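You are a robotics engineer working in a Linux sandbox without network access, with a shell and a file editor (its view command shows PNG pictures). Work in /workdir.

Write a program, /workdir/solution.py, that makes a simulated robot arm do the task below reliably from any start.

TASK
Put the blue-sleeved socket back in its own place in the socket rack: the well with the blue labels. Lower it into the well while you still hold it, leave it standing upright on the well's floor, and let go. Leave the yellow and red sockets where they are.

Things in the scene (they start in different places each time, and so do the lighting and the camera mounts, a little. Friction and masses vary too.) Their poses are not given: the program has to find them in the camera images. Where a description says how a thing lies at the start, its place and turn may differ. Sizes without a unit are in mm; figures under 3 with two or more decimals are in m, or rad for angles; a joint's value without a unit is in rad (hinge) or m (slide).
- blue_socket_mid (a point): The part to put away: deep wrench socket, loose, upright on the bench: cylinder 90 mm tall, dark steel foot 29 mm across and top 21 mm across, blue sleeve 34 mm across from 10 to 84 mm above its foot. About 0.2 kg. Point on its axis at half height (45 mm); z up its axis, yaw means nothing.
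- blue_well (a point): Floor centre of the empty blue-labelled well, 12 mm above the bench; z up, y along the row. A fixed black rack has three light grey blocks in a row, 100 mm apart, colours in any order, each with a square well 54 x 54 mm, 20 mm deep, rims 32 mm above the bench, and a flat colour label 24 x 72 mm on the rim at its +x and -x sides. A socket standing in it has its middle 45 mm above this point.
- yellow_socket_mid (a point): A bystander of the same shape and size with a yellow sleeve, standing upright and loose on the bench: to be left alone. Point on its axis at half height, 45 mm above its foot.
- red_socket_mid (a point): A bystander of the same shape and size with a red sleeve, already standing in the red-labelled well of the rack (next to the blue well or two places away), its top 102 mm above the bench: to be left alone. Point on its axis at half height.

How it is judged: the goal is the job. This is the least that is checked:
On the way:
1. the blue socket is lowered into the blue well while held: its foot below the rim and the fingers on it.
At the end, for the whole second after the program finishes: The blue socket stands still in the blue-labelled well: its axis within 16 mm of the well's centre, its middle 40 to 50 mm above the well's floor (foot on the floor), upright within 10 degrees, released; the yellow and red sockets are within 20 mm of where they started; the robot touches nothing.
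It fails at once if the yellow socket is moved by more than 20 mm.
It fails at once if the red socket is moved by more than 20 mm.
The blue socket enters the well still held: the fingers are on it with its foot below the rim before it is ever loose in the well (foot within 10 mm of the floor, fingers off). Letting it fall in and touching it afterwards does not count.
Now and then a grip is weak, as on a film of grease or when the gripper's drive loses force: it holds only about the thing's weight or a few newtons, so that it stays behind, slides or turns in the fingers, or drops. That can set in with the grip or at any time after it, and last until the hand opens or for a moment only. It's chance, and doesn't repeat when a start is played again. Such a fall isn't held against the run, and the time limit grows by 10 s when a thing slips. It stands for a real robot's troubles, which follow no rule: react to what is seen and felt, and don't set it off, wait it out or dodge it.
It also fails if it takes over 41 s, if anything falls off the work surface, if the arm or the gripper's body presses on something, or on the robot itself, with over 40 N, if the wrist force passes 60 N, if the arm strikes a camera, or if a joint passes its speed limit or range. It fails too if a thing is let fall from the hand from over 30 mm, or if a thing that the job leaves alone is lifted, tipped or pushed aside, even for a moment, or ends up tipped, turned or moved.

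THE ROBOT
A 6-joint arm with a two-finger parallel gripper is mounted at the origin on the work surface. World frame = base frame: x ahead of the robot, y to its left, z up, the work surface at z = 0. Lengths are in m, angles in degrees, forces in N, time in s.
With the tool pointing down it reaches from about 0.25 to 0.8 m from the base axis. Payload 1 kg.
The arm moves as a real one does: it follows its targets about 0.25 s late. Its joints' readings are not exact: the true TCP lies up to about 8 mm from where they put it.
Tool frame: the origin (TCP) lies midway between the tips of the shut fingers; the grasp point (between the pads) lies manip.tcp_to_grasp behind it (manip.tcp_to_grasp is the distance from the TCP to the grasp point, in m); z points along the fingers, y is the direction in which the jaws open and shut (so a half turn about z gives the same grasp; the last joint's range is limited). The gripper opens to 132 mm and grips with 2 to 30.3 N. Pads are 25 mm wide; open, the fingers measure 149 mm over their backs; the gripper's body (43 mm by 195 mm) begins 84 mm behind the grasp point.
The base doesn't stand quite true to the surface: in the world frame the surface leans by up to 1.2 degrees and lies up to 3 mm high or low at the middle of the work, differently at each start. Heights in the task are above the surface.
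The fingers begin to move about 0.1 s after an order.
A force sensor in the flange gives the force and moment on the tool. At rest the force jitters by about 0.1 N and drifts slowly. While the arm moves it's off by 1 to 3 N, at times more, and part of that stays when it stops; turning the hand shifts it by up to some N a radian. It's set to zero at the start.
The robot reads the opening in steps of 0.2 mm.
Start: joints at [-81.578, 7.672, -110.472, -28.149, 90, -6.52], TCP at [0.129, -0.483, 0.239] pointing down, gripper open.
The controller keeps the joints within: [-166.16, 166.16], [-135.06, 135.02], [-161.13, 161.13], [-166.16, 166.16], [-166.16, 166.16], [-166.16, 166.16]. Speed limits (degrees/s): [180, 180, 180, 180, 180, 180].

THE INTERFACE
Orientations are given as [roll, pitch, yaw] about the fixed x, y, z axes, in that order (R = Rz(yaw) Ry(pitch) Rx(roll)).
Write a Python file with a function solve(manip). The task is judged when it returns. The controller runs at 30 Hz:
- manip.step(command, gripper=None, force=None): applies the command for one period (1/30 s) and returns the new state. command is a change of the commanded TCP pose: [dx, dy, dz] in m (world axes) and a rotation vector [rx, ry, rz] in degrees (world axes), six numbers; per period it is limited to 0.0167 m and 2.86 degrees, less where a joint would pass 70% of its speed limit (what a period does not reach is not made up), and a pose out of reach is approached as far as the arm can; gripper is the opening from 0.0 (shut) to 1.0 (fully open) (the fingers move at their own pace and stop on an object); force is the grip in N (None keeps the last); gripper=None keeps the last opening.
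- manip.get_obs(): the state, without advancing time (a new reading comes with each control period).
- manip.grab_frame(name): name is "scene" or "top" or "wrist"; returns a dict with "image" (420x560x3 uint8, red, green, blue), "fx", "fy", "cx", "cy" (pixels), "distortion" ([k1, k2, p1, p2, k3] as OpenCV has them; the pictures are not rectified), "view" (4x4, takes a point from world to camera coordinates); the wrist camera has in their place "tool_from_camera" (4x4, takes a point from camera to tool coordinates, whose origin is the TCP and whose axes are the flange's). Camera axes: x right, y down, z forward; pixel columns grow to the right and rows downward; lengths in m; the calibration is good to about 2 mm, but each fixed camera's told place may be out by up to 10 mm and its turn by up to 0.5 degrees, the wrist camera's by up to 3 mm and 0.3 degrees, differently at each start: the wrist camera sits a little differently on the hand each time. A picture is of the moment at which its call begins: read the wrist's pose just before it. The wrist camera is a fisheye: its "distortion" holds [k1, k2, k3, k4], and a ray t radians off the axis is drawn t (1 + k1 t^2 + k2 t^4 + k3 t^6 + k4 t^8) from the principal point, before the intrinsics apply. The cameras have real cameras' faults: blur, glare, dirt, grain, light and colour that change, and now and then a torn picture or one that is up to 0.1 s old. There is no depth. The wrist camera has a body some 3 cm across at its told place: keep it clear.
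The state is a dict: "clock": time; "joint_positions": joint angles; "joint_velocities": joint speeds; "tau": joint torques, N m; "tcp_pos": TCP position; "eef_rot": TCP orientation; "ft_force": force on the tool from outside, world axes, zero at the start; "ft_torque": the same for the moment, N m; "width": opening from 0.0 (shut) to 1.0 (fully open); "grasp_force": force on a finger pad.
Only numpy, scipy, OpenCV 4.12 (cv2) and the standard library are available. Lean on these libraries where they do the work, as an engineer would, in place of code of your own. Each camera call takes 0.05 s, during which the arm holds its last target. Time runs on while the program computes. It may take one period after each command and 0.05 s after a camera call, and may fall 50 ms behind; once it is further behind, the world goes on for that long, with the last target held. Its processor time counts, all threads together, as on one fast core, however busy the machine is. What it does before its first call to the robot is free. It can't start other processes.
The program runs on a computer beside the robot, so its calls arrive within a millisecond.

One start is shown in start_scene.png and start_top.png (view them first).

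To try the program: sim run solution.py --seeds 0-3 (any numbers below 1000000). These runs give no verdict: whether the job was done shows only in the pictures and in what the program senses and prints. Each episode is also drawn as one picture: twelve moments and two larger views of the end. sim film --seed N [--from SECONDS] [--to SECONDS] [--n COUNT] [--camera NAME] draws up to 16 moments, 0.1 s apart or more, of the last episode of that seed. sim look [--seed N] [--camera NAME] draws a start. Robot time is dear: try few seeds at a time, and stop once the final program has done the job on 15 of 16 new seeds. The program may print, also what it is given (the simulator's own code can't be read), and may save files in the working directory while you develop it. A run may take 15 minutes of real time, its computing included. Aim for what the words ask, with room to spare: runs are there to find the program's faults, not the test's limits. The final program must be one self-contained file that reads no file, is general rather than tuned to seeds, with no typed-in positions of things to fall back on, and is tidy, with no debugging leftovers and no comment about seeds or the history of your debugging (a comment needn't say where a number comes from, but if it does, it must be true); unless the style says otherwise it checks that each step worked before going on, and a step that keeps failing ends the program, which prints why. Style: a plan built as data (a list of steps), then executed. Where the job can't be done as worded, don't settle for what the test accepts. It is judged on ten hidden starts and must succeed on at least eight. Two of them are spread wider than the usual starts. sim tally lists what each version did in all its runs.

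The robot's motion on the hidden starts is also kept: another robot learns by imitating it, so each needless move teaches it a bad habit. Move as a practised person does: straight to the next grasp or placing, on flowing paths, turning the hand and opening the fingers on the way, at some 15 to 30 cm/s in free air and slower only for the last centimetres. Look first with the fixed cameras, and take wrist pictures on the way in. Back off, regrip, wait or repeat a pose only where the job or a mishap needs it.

View /workdir/start_scene.png

View /workdir/start_top.png

```bash
cd /workdir; ls -la; sim --help; sim run --help; sim look --help; nproc; python3 -c "import cv2,scipy,numpy;print(cv2.__version__,scipy.__version__,numpy.__version__)"
```

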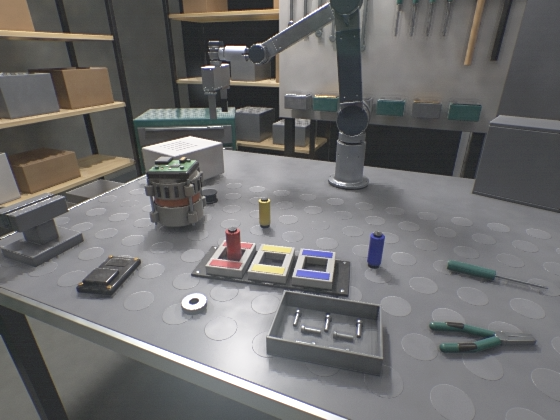

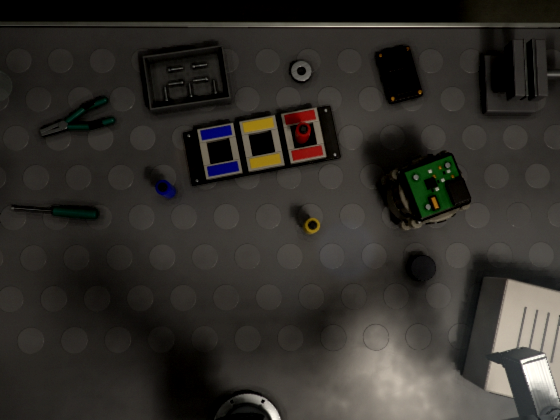

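```text
total 576
drwxr-xr-x  3 agent agent   4096 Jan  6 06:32 .
drwxr-xr-x 23 root  root    4096 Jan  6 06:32 ..
drwxr-xr-x  2 agent agent   4096 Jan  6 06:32 pics
-rw-r--r--  1 agent agent 315685 Jan  1  1970 start_scene.png
-rw-r--r--  1 agent agent 255769 Jan  1  1970 start_top.png
usage: sim [-h] {run,look,film,tally} ...

positional arguments:
  {run,look,film,tally}

options:
  -h, --help            show this help message and exit
usage: sim run [-h] [--seeds SEEDS] [--film] program

positional arguments:
  program

options:
  -h, --help     show this help message and exit
  --seeds SEEDS
  --film
usage: sim look [-h] [--seed SEED] [--camera CAMERA]

options:
  -h, --help       show this help message and exit
  --seed SEED
  --camera CAMERA
4
4.12.0 1.16.1 2.3.5
```

```bash
cd /workdir; mkdir -p d; cat > probe.py <<'E'
import numpy as np, cv2, pickle, os, time
def solve(manip):
    o=manip.get_obs(); 
    fr={n:manip.grab_frame(n) for n in ("scene","top","wrist")}
    k=len(os.listdir('/workdir/d'))
    pickle.dump((o,fr),open(f'/workdir/d/p{k:03d}.pkl','wb'))
    np.set_printoptions(precision=4,suppress=True)
    if k<2:
        print(o, manip.tcp_to_grasp, [a for a in dir(manip) if a[0]!='_'])
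        for n,f in fr.items(): print(n,{a:b for a,b in f.items() if a!='image'})
E
time sim run probe.py --seeds 0-1; ls d pics; sim look --seed 2; sim tally
```

```text
seed 0: ran (1.45 s)
  peaks (forces smoothed over 0.04 s; joint_speed as a share of its limit): {'wrist_N': 0.04, 'joint_speed': 0.0}
  printed:
    {'clock': 0.0, 'joint_positions': array([ -81.5777,    7.7046, -110.4839,  -28.1107,   90.0003,   -6.5205]), 'joint_velocities': array([ 0.0552, -0.0447,  0.1406,  0.0012, -0.0929,  0.0037]), 'tau': array([ -0.0214, -12.01  ,  12.7838,  -1.9935,  -0.0096,   0.0162]), 'tcp_pos': array([ 0.1289, -0.4829,  0.2381]), 'eef_rot': array([-179.9909,    0.0773,  -75.0572]), 'ft_force': array([0., 0., 0.]), 'ft_torque': array([-0.0001, -0.0011,  0.0007]), 'grasp_force': 0.0, 'width': 0.9995295902883158} 0.0115 ['MotionError', 'get_obs', 'grab_frame', 'step', 'tcp_to_grasp']
    scene {'fx': 342.5275, 'fy': 342.1425, 'cx': 281.66125, 'cy': 211.58249999999998, 'distortion': array([-0.0517,  0.0628,  0.0005,  0.001 , -0.0213]), 'view': array([[-0.3663,  0.9303,  0.0215,  0.232 ],
           [ 0.4382,  0.1928, -0.8779, -0.1453],
           [-0.8209, -0.3122, -0.4783,  1.365 ],
           [ 0.    ,  0.    ,  0.    ,  1.    ]])}
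    top {'fx': 535.2666666666668, 'fy': 535.0216666666666, 'cx': 276.6183333333333, 'cy': 212.91833333333335, 'distortion': array([0., 0., 0., 0., 0.]), 'view': array([[-0.0102, -0.9999, -0.0095, -0.0653],
           [-0.995 ,  0.0111, -0.0993,  0.516 ],
           [ 0.0994,  0.0084, -0.995 ,  1.2042],
           [ 0.    ,  0.    ,  0.    ,  1.    ]])}
    wrist {'fx': 133.4375, 'fy': 133.17499999999998, 'cx': 280.375, 'cy': 207.44375, 'distortion': array([ 0.1013, -0.0175,  0.    ,  0.    ]), 'tool_from_camera': array([[-0.0001, -0.9709, -0.2394,  0.0654],
           [ 1.    ,  0.0003, -0.0017,  0.0074],
           [ 0.0017, -0.2394,  0.9709, -0.1564],
           [ 0.    ,  0.    ,  0.    ,  1.    ]])}
seed 1: ran (1.45 s)
  peaks (forces smoothed over 0.04 s; joint_speed as a share of its limit): {'wrist_N': 0.04, 'joint_speed': 0.0}
  printed:
    {'clock': 0.0, 'joint_positions': array([ -81.5784,    7.7052, -110.4846,  -28.1108,   89.9999,   -6.5202]), 'joint_velocities': array([-0.0051,  0.0078,  0.1482,  0.0478,  0.0912,  0.0819]), 'tau': array([  0.2465, -12.2201,  12.7477,  -1.9802,   0.0482,   0.0377]), 'tcp_pos': array([ 0.1289, -0.4829,  0.238 ]), 'eef_rot': array([-179.9911,    0.0785,  -75.0581]), 'ft_force': array([0., 0., 0.]), 'ft_torque': array([0.0132, 0.0088, 0.005 ]), 'grasp_force': 0.0, 'width': 0.9995295902883158} 0.0115 ['MotionError', 'get_obs', 'grab_frame', 'step', 'tcp_to_grasp']
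    scene {'fx': 342.5275, 'fy': 342.1425, 'cx': 281.66125, 'cy': 211.58249999999998, 'distortion': array([-0.0517,  0.0628,  0.0005,  0.001 , -0.0213]), 'view': array([[-0.3349,  0.9422,  0.0141,  0.2112],
           [ 0.4103,  0.1593, -0.8979, -0.1492],
           [-0.8482, -0.2949, -0.4399,  1.3548],
           [ 0.    ,  0.    ,  0.    ,  1.    ]])}
    top {'fx': 535.2666666666668, 'fy': 535.0216666666666, 'cx': 276.6183333333333, 'cy': 212.91833333333335, 'distortion': array([0., 0., 0., 0., 0.]), 'view': array([[-0.02  , -0.9998, -0.0042, -0.0406],
           [-0.9955,  0.0203, -0.0926,  0.5077],
           [ 0.0927,  0.0024, -0.9957,  1.2244],
           [ 0.    ,  0.    ,  0.    ,  1.    ]])}
    wrist {'fx': 133.4375, 'fy': 133.17499999999998, 'cx': 280.375, 'cy': 207.44375, 'distortion': array([ 0.1013, -0.0175,  0.    ,  0.    ]), 'tool_from_camera': array([[-0.0001, -0.9709, -0.2394,  0.0654],
           [ 1.    ,  0.0003, -0.0017,  0.0074],
           [ 0.0017, -0.2394,  0.9709, -0.1564],
           [ 0.    ,  0.    ,  0.    ,  1.    ]])}
2 run
d:
p000.pkl
p001.pkl

pics:
picture: /workdir/pics/look_1.png
version 1, probe.py: 2 runs, on seeds 0-1; peak wrist force 0 N, highest fall 0 mm, largest shift of a thing to be left alone 0 mm
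The program as it stands hasn't run.

real	0m3.455s
user	0m0.027s
sys	0m0.005s
```

```bash
cd /workdir; sim run probe.py --seeds 2-19 | grep -c ran; cat > mont.py <<'E'
import pickle,cv2,numpy as np,glob
fs=sorted(glob.glob('d/p*.pkl'))
D=[pickle.load(open(f,'rb')) for f in fs]
for n in ('top','scene'):
  for h in range(2):
    ims=[d[1][n]['image'][...,::-1] for d in D[h*12:h*12+12]]
    while len(ims)<12: ims.append(ims[0]*0)
    cv2.imwrite(f'pics/m_{n}{h}.png',np.vstack([np.hstack(ims[i*3:i*3+3]) for i in range(4)]))
cv2.imwrite('pics/w.png',np.hstack([d[1]['wrist']['image'][...,::-1] for d in D[:2]]))
for d in D[:6]:
    print([np.linalg.inv(d[1][n]['view'])[:3,3].round(3) for n in('top','scene')], d[1]['wrist']['tool_from_camera'][:3,3])
E
python3 mont.py
```

View /workdir/pics/m_top0.png

View /workdir/pics/m_scene0.png

View /workdir/pics/w.png

```text
18
[array([ 0.391, -0.054,  1.266]), array([1.281, 0.224, 0.459])] [ 0.06538733  0.00743354 -0.1564385 ]
[array([ 0.393, -0.081,  1.249]), array([1.269, 0.238, 0.52 ])] [ 0.06538759  0.00743127 -0.15643496]
[array([ 0.381, -0.058,  1.273]), array([1.285, 0.247, 0.503])] [ 0.0653842   0.00743477 -0.15644186]
[array([ 0.372, -0.064,  1.269]), array([1.277, 0.236, 0.513])] [ 0.06538579  0.00743217 -0.15643721]
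[array([ 0.383, -0.066,  1.254]), array([1.277, 0.226, 0.503])] [ 0.06538409  0.00743324 -0.15643963]
[array([ 0.387, -0.064,  1.27 ]), array([1.29 , 0.265, 0.494])] [ 0.06538868  0.00743417 -0.15643878]
```

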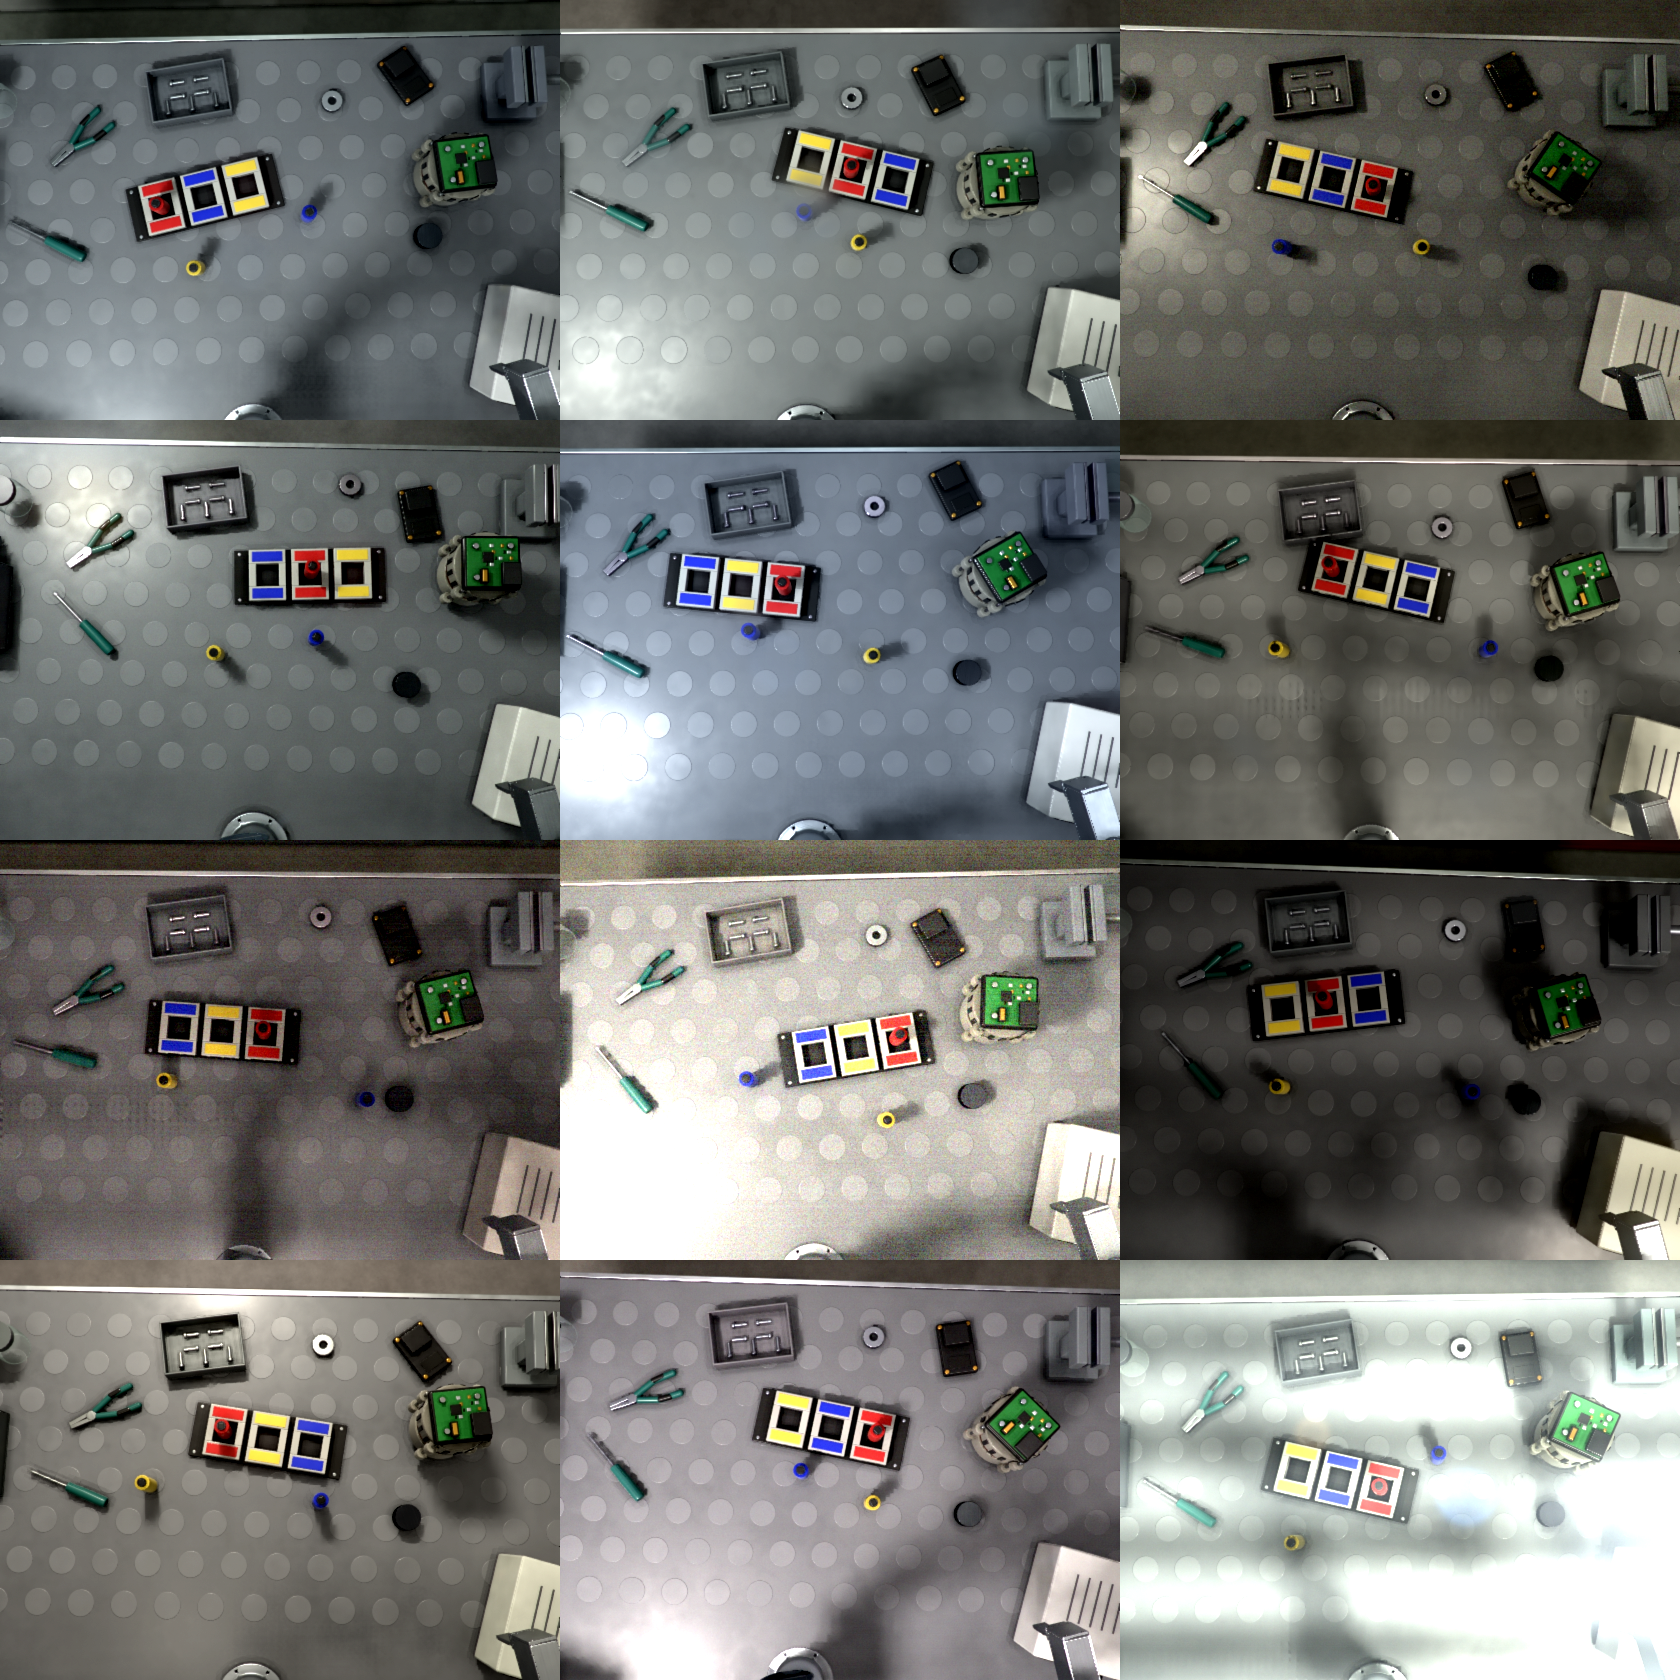

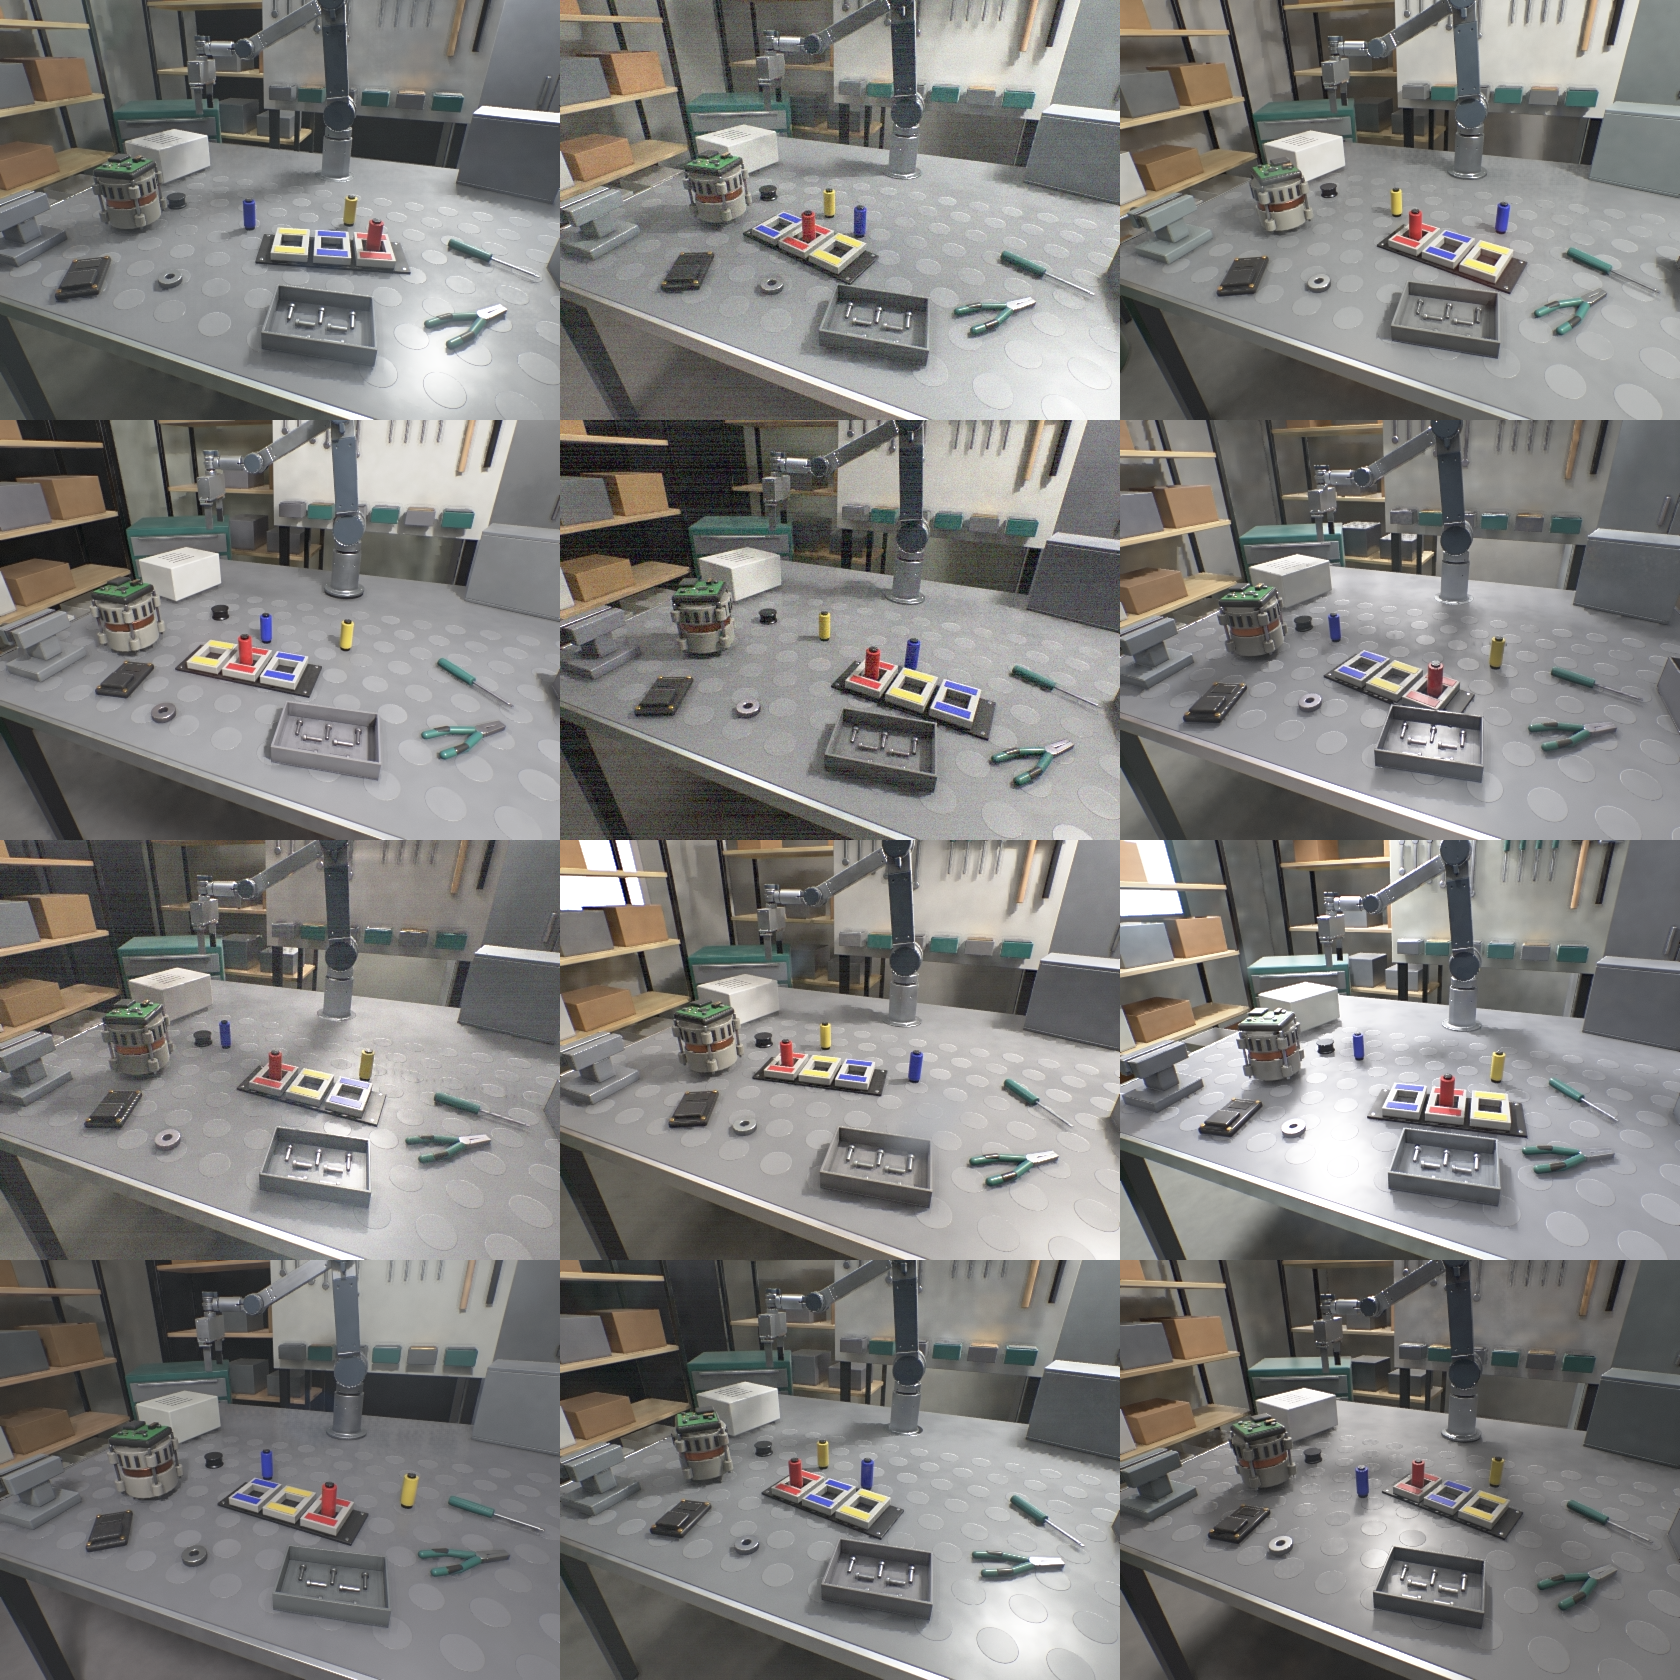

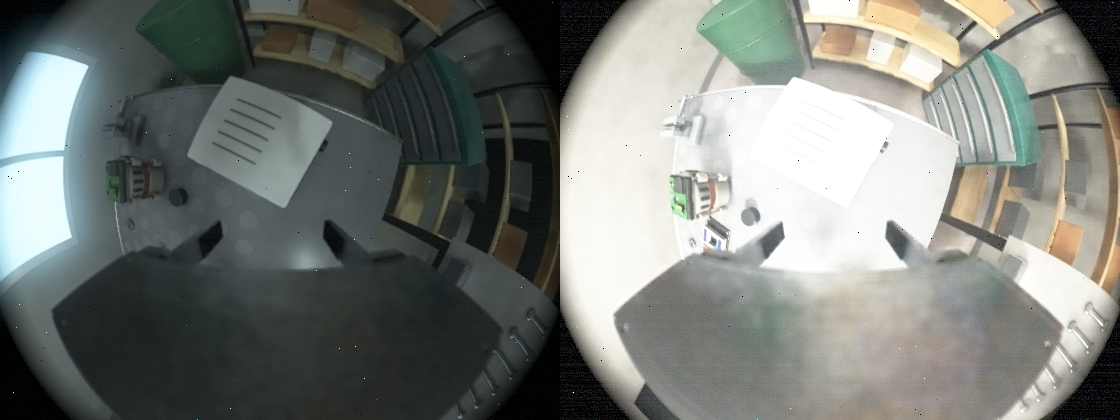

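View /workdir/pics/m_top1.png

View /workdir/pics/m_scene1.png

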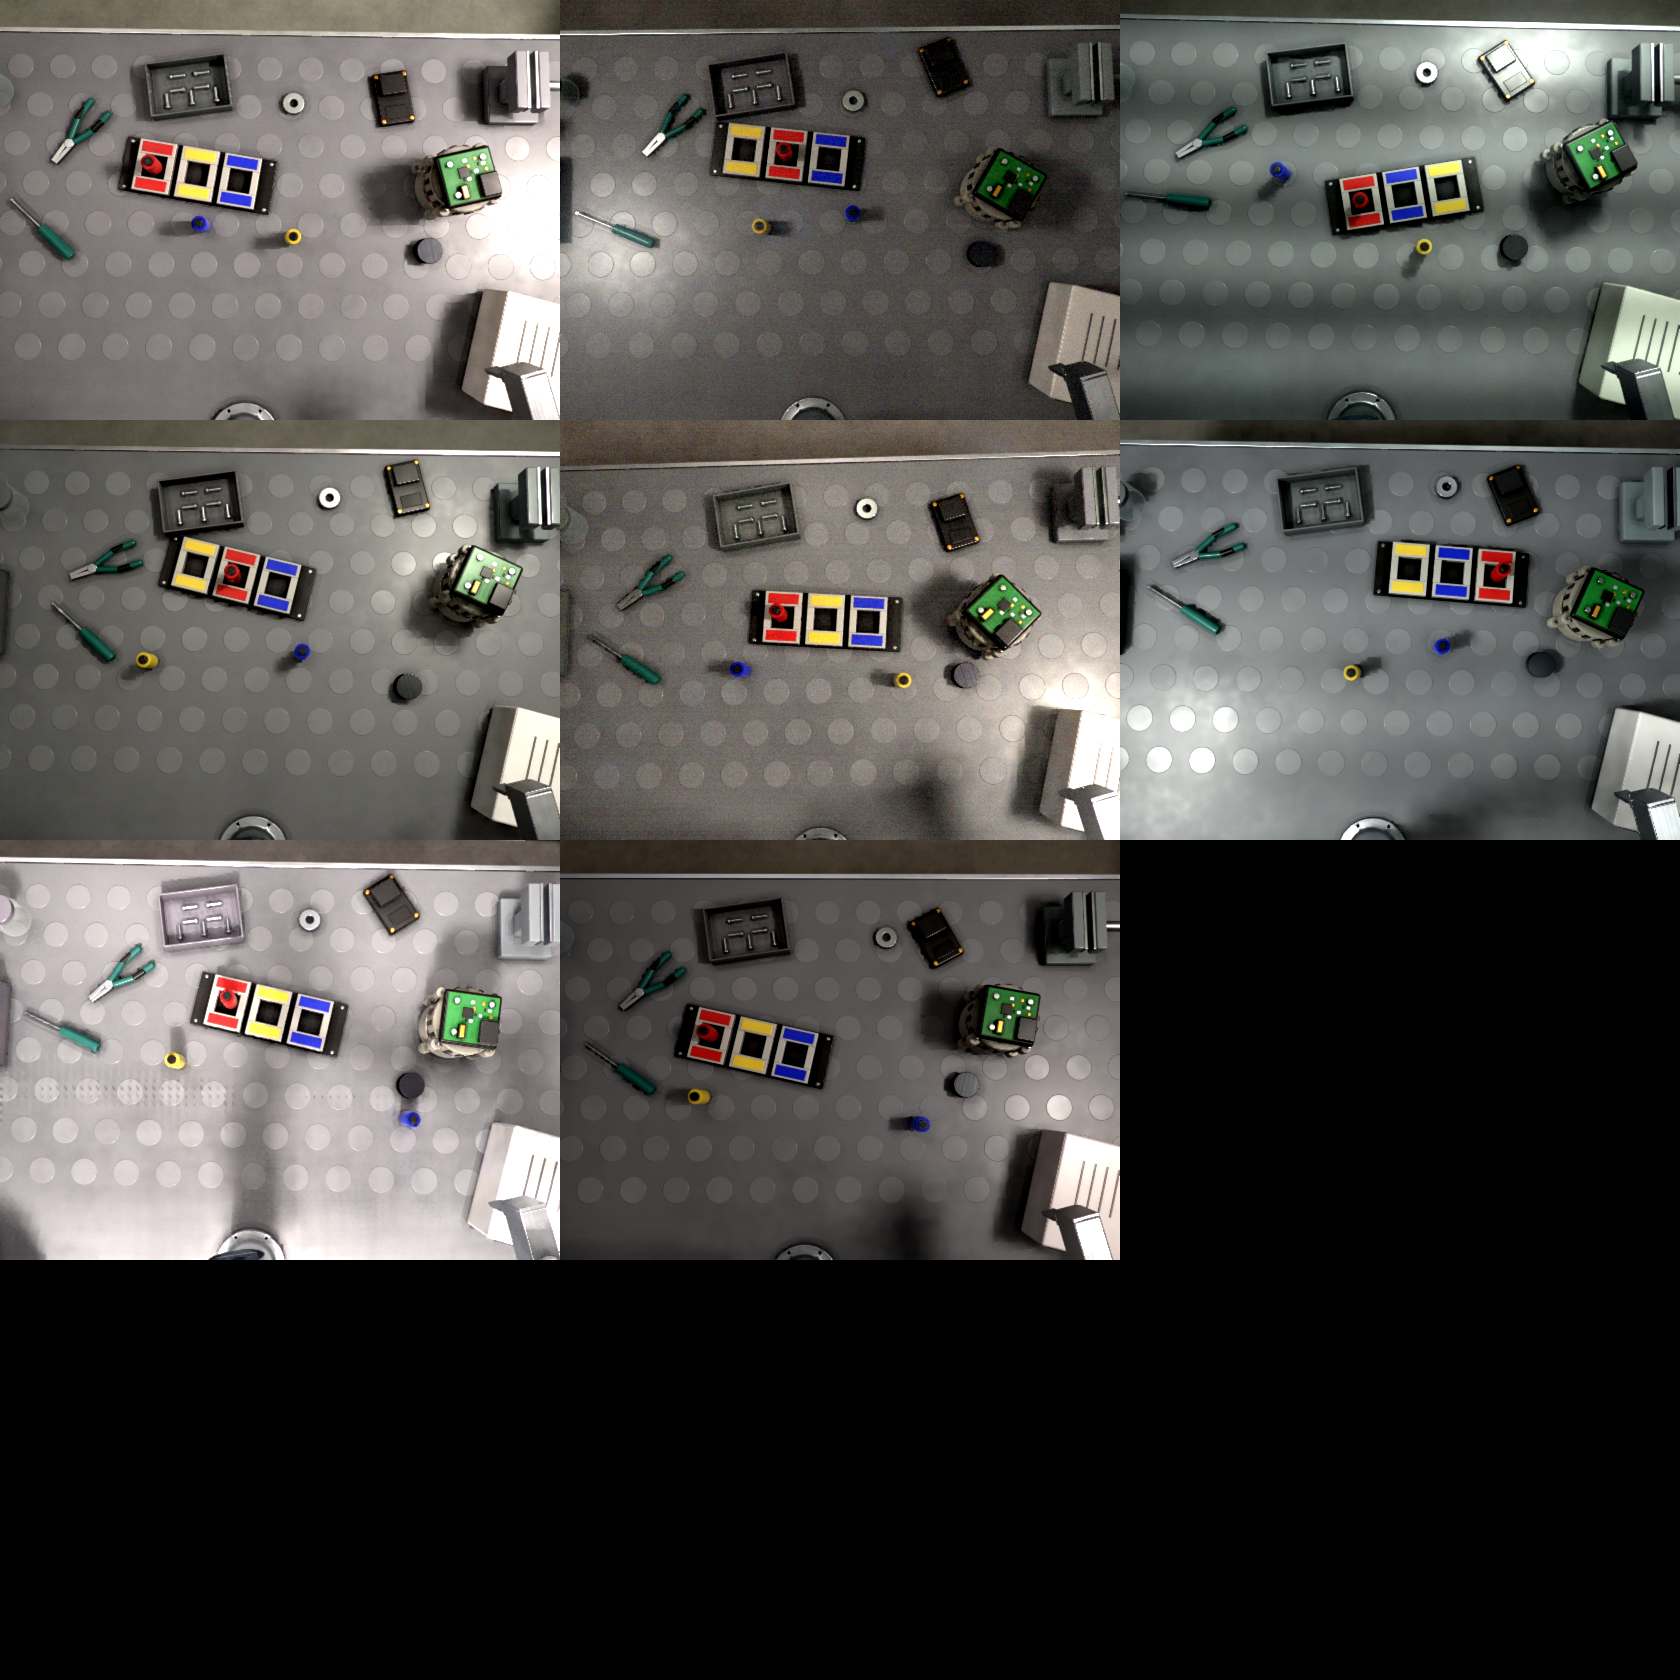

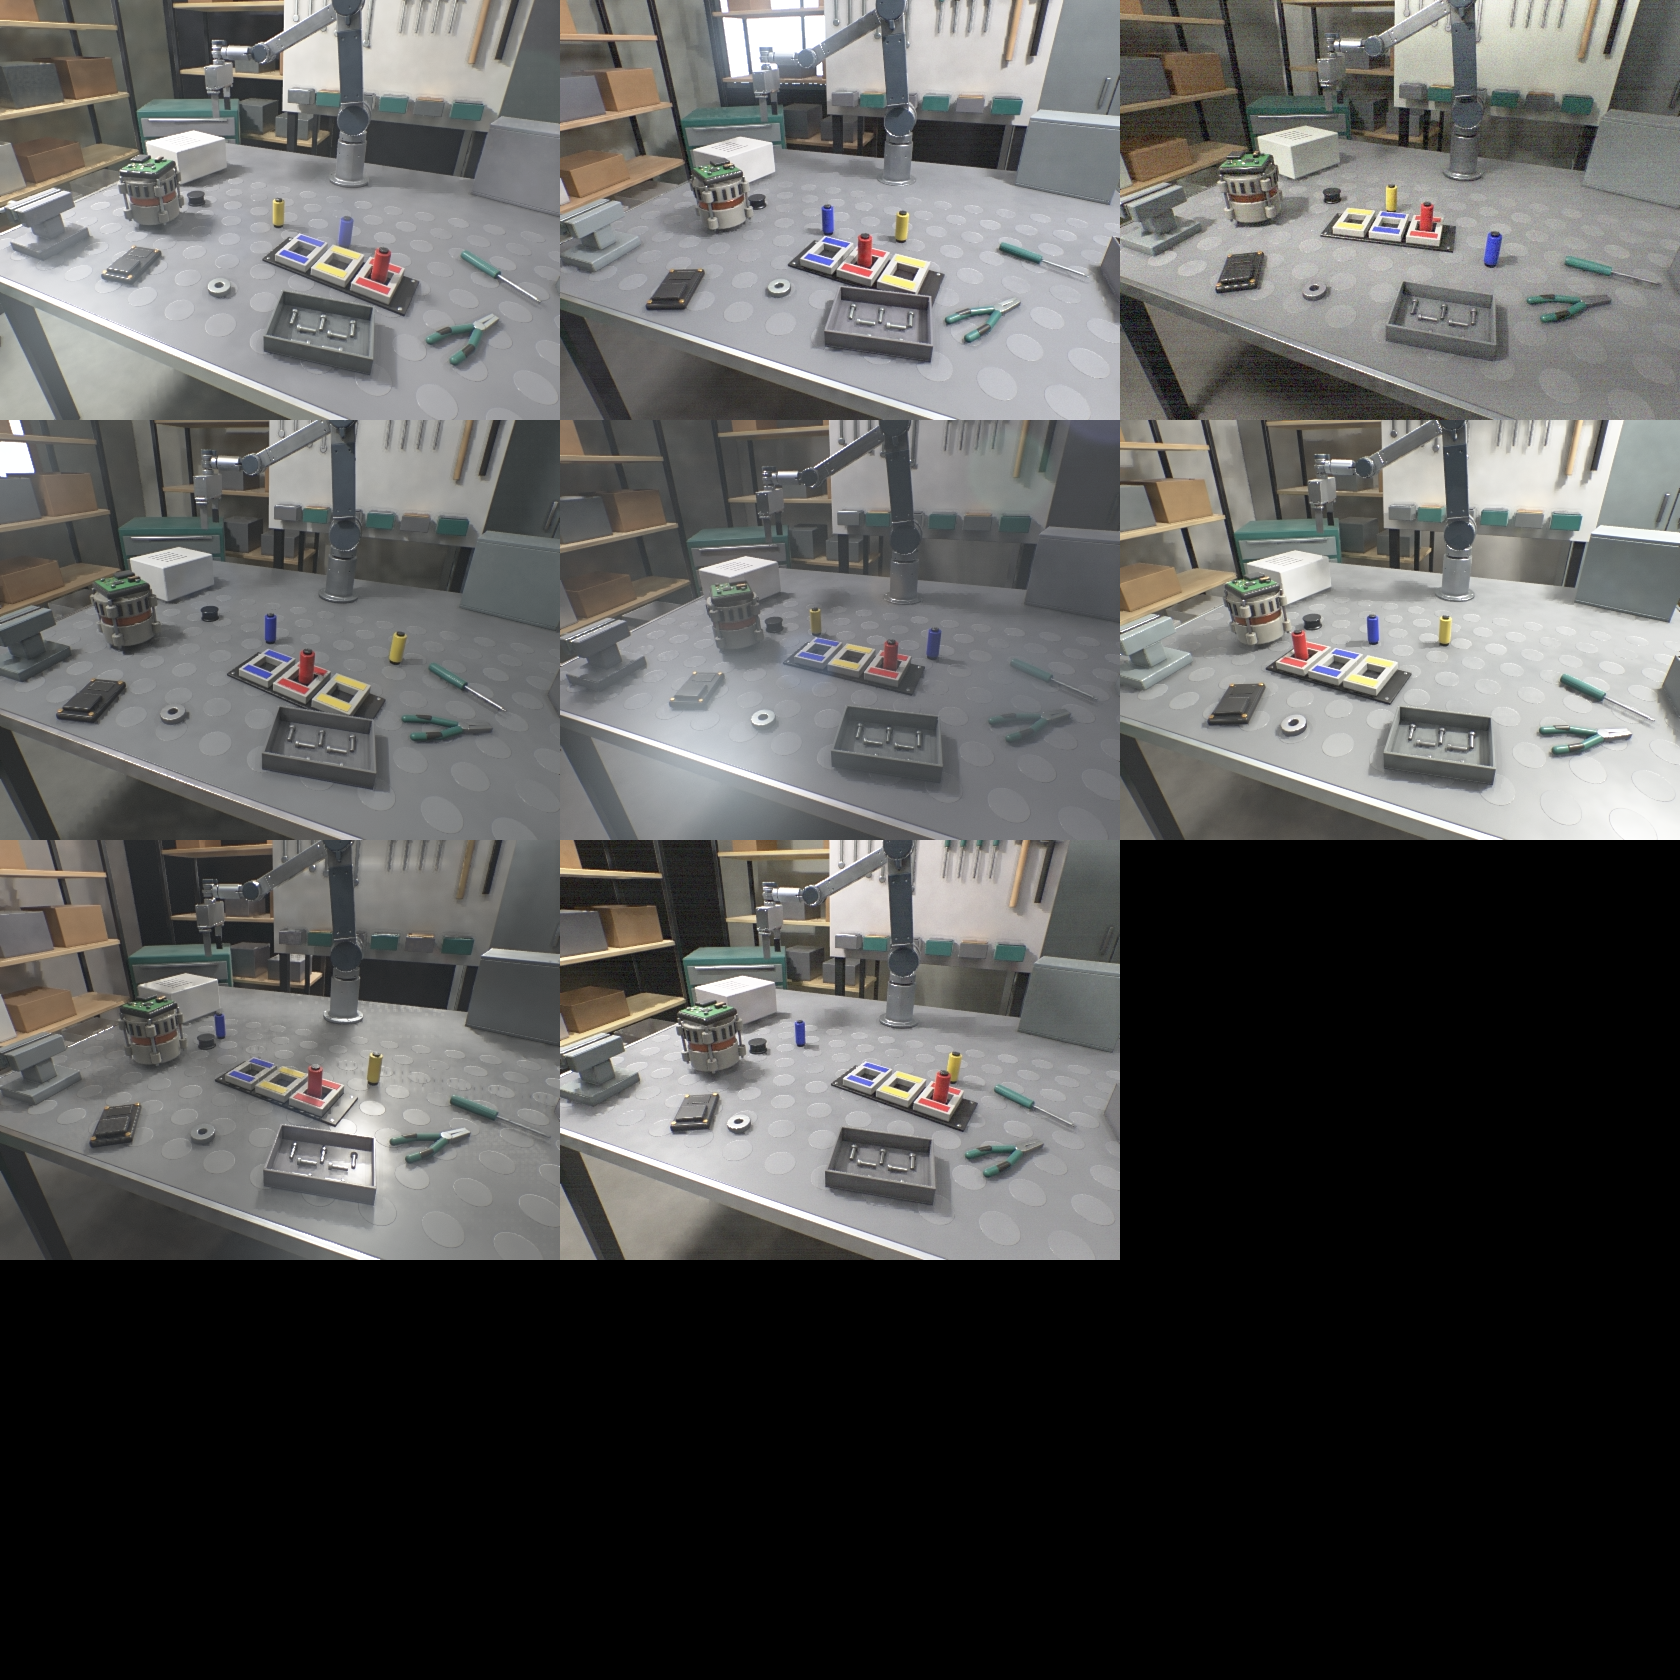

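```bash
cd /workdir; cat > vis.py <<'E'
import itertools
from dataclasses import dataclass

import cv2
import numpy as np
from scipy.ndimage import map_coordinates
from scipy.optimize import least_squares
from scipy.spatial.transform import Rotation

cv2.setNumThreads(1)
UP = np.array([0.0, 0.0, 1.0])
SOCKET_HEIGHT, SLEEVE_RADIUS, SLEEVE_FROM, SLEEVE_TO = 0.090, 0.017, 0.010, 0.084
RIM_HEIGHT, WELL_DEPTH, WELL_PITCH = 0.032, 0.020, 0.100
LABEL_HALF, LABEL_OFFSET = np.array([0.012, 0.036]), 0.039
BENCH_MIN, BENCH_MAX = np.array([0.15, -0.55]), np.array([0.85, 0.55])

def unit(v):
    return v / np.linalg.norm(v)

def pose(position, rotation):
    matrix = np.eye(4)
    matrix[:3, :3], matrix[:3, 3] = rotation.as_matrix(), position
    return matrix

def apply(matrix, points):
    return points @ matrix[:3, :3].T + matrix[:3, 3]

def nudged(matrix, change):
    return matrix @ pose(change[:3], Rotation.from_rotvec(change[3:]))

class View:
    def __init__(self, frame, tool=None):
        self.tool = tool
        self.lens = cv2 if tool is None else cv2.fisheye
        self.camera = np.linalg.inv(frame["view"]) if tool is None else tool @ frame["tool_from_camera"]
        self.from_world = np.linalg.inv(self.camera)
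        self.eye = self.camera[:3, 3]
        self.k = np.array([[frame["fx"], 0, frame["cx"]], [0, frame["fy"], frame["cy"]], [0, 0, 1]])
        self.distortion = np.asarray(frame["distortion"], float)
        image = cv2.GaussianBlur(frame["image"].astype(np.float32), (0, 0), 0.8)
        grey = np.median(image[100:320:6, 140:420:6].reshape(-1, 3), axis=0) + 5
        r, g, b = (c * float(grey.mean() / m) for c, m in zip(cv2.split(image), grey))
        self.light = (r + g + b) / 3
        scale = np.maximum(np.maximum(r, g), b) + float(8 + 0.25 * grey.mean())
        self.colour = {"blue": (b - np.maximum(r, g)) / scale,
                       "yellow": (np.minimum(r, g) - b) / scale,
                       "red": (r - np.maximum(g, b)) / scale}

    def project(self, points):
        local = apply(self.from_world, points.reshape(-1, 1, 3))
        local[..., 2] = np.maximum(local[..., 2], 1e-3)
        pixels = self.lens.projectPoints(local, np.zeros(3), np.zeros(3), self.k, self.distortion)[0]
        return pixels.reshape(*points.shape[:-1], 2)

    def on_level(self, pixels, height):
        flat = self.lens.undistortPoints(np.asarray(pixels, float).reshape(-1, 1, 2), self.k, self.distortion)
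        rays = np.c_[flat.reshape(-1, 2), np.ones(len(flat))] @ self.camera[:3, :3].T
        return self.eye + rays * (height - self.eye[2]) / np.minimum(rays[:, 2:], -1e-3)

def sample(image, pixels):
    return map_coordinates(image, [pixels[..., 1], pixels[..., 0]], order=1)
E
cat > t0.py <<'E'
from vis import *
import pickle,glob
D=[pickle.load(open(f,'rb')) for f in sorted(glob.glob('d/p*.pkl'))]
for i,(o,fr) in enumerate(D):
    vs=[View(fr[n]) for n in('top','scene')]
    rays=[]
    for v,n in zip(vs,('top','scene')):
        im=cv2.GaussianBlur(fr[n]['image'].astype(np.float32),(0,0),1)
        g=(im[...,1]-np.maximum(im[...,0],im[...,2]))/(im[...,1]+20)
        k,l,s,c=cv2.connectedComponentsWithStats((g>0.15).astype(np.uint8))
        P=v.on_level(c[1:],0.15); ok=np.linalg.norm(P[:,:2]-[.55,-.42],axis=1)<.15
        j=np.argmax(s[1:,4]*ok); rays.append((v.eye,unit(P[j]-v.eye)))
    A=sum(np.eye(3)-np.outer(d,d) for e,d in rays); b=sum((np.eye(3)-np.outer(d,d))@e for e,d in rays)
    print(i,np.linalg.solve(A,b).round(3))
rows=[]
for i in (1,6,10,11,16,4):
    r=[]
    for n in('top','scene'):
        v=View(D[i][1][n]); r.append(np.clip(np.dstack([v.colour[c] for c in('blue','yellow','red')])*500,0,255)[80:330])
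    rows.append(np.hstack(r))
cv2.imwrite('pics/c.png',np.vstack(rows))
E
python3 t0.py
```

View /workdir/pics/c.png

```text
0 [ 0.602 -0.447  0.164]
1 [ 0.571 -0.408  0.185]
2 [ 0.614 -0.417  0.163]
3 [ 0.64  -0.483  0.172]
4 [ 0.624 -0.424  0.172]
5 [ 0.61  -0.435  0.181]
6 [ 0.622 -0.422  0.171]
7 [ 0.611 -0.413  0.178]
Traceback (most recent call last):
  File "/workdir/t0.py", line 11, in <module>
    P=v.on_level(c[1:],0.15); ok=np.linalg.norm(P[:,:2]-[.55,-.42],axis=1)<.15
  File "/workdir/vis.py", line 56, in on_level
    flat = self.lens.undistortPoints(np.asarray(pixels, float).reshape(-1, 1, 2), self.k, self.distortion)
cv2.error: OpenCV(4.12.0) /io/opencv/modules/calib3d/src/undistort.dispatch.cpp:347: error: (-215:Assertion failed) CV_IS_MAT(_src) && CV_IS_MAT(_dst) && (_src->rows == 1 || _src->cols == 1) && (_dst->rows == 1 || _dst->cols == 1) && _src->cols + _src->rows - 1 == _dst->rows + _dst->cols - 1 && (CV_MAT_TYPE(_src->type) == CV_32FC2 || CV_MAT_TYPE(_src->type) == CV_64FC2) && (CV_MAT_TYPE(_dst->type) == CV_32FC2 || CV_MAT_TYPE(_dst->type) == CV_64FC2) in function 'cvUndistortPointsInternal'
```

```text
The path /workdir/pics/c.png does not exist. Please provide a valid path.
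```

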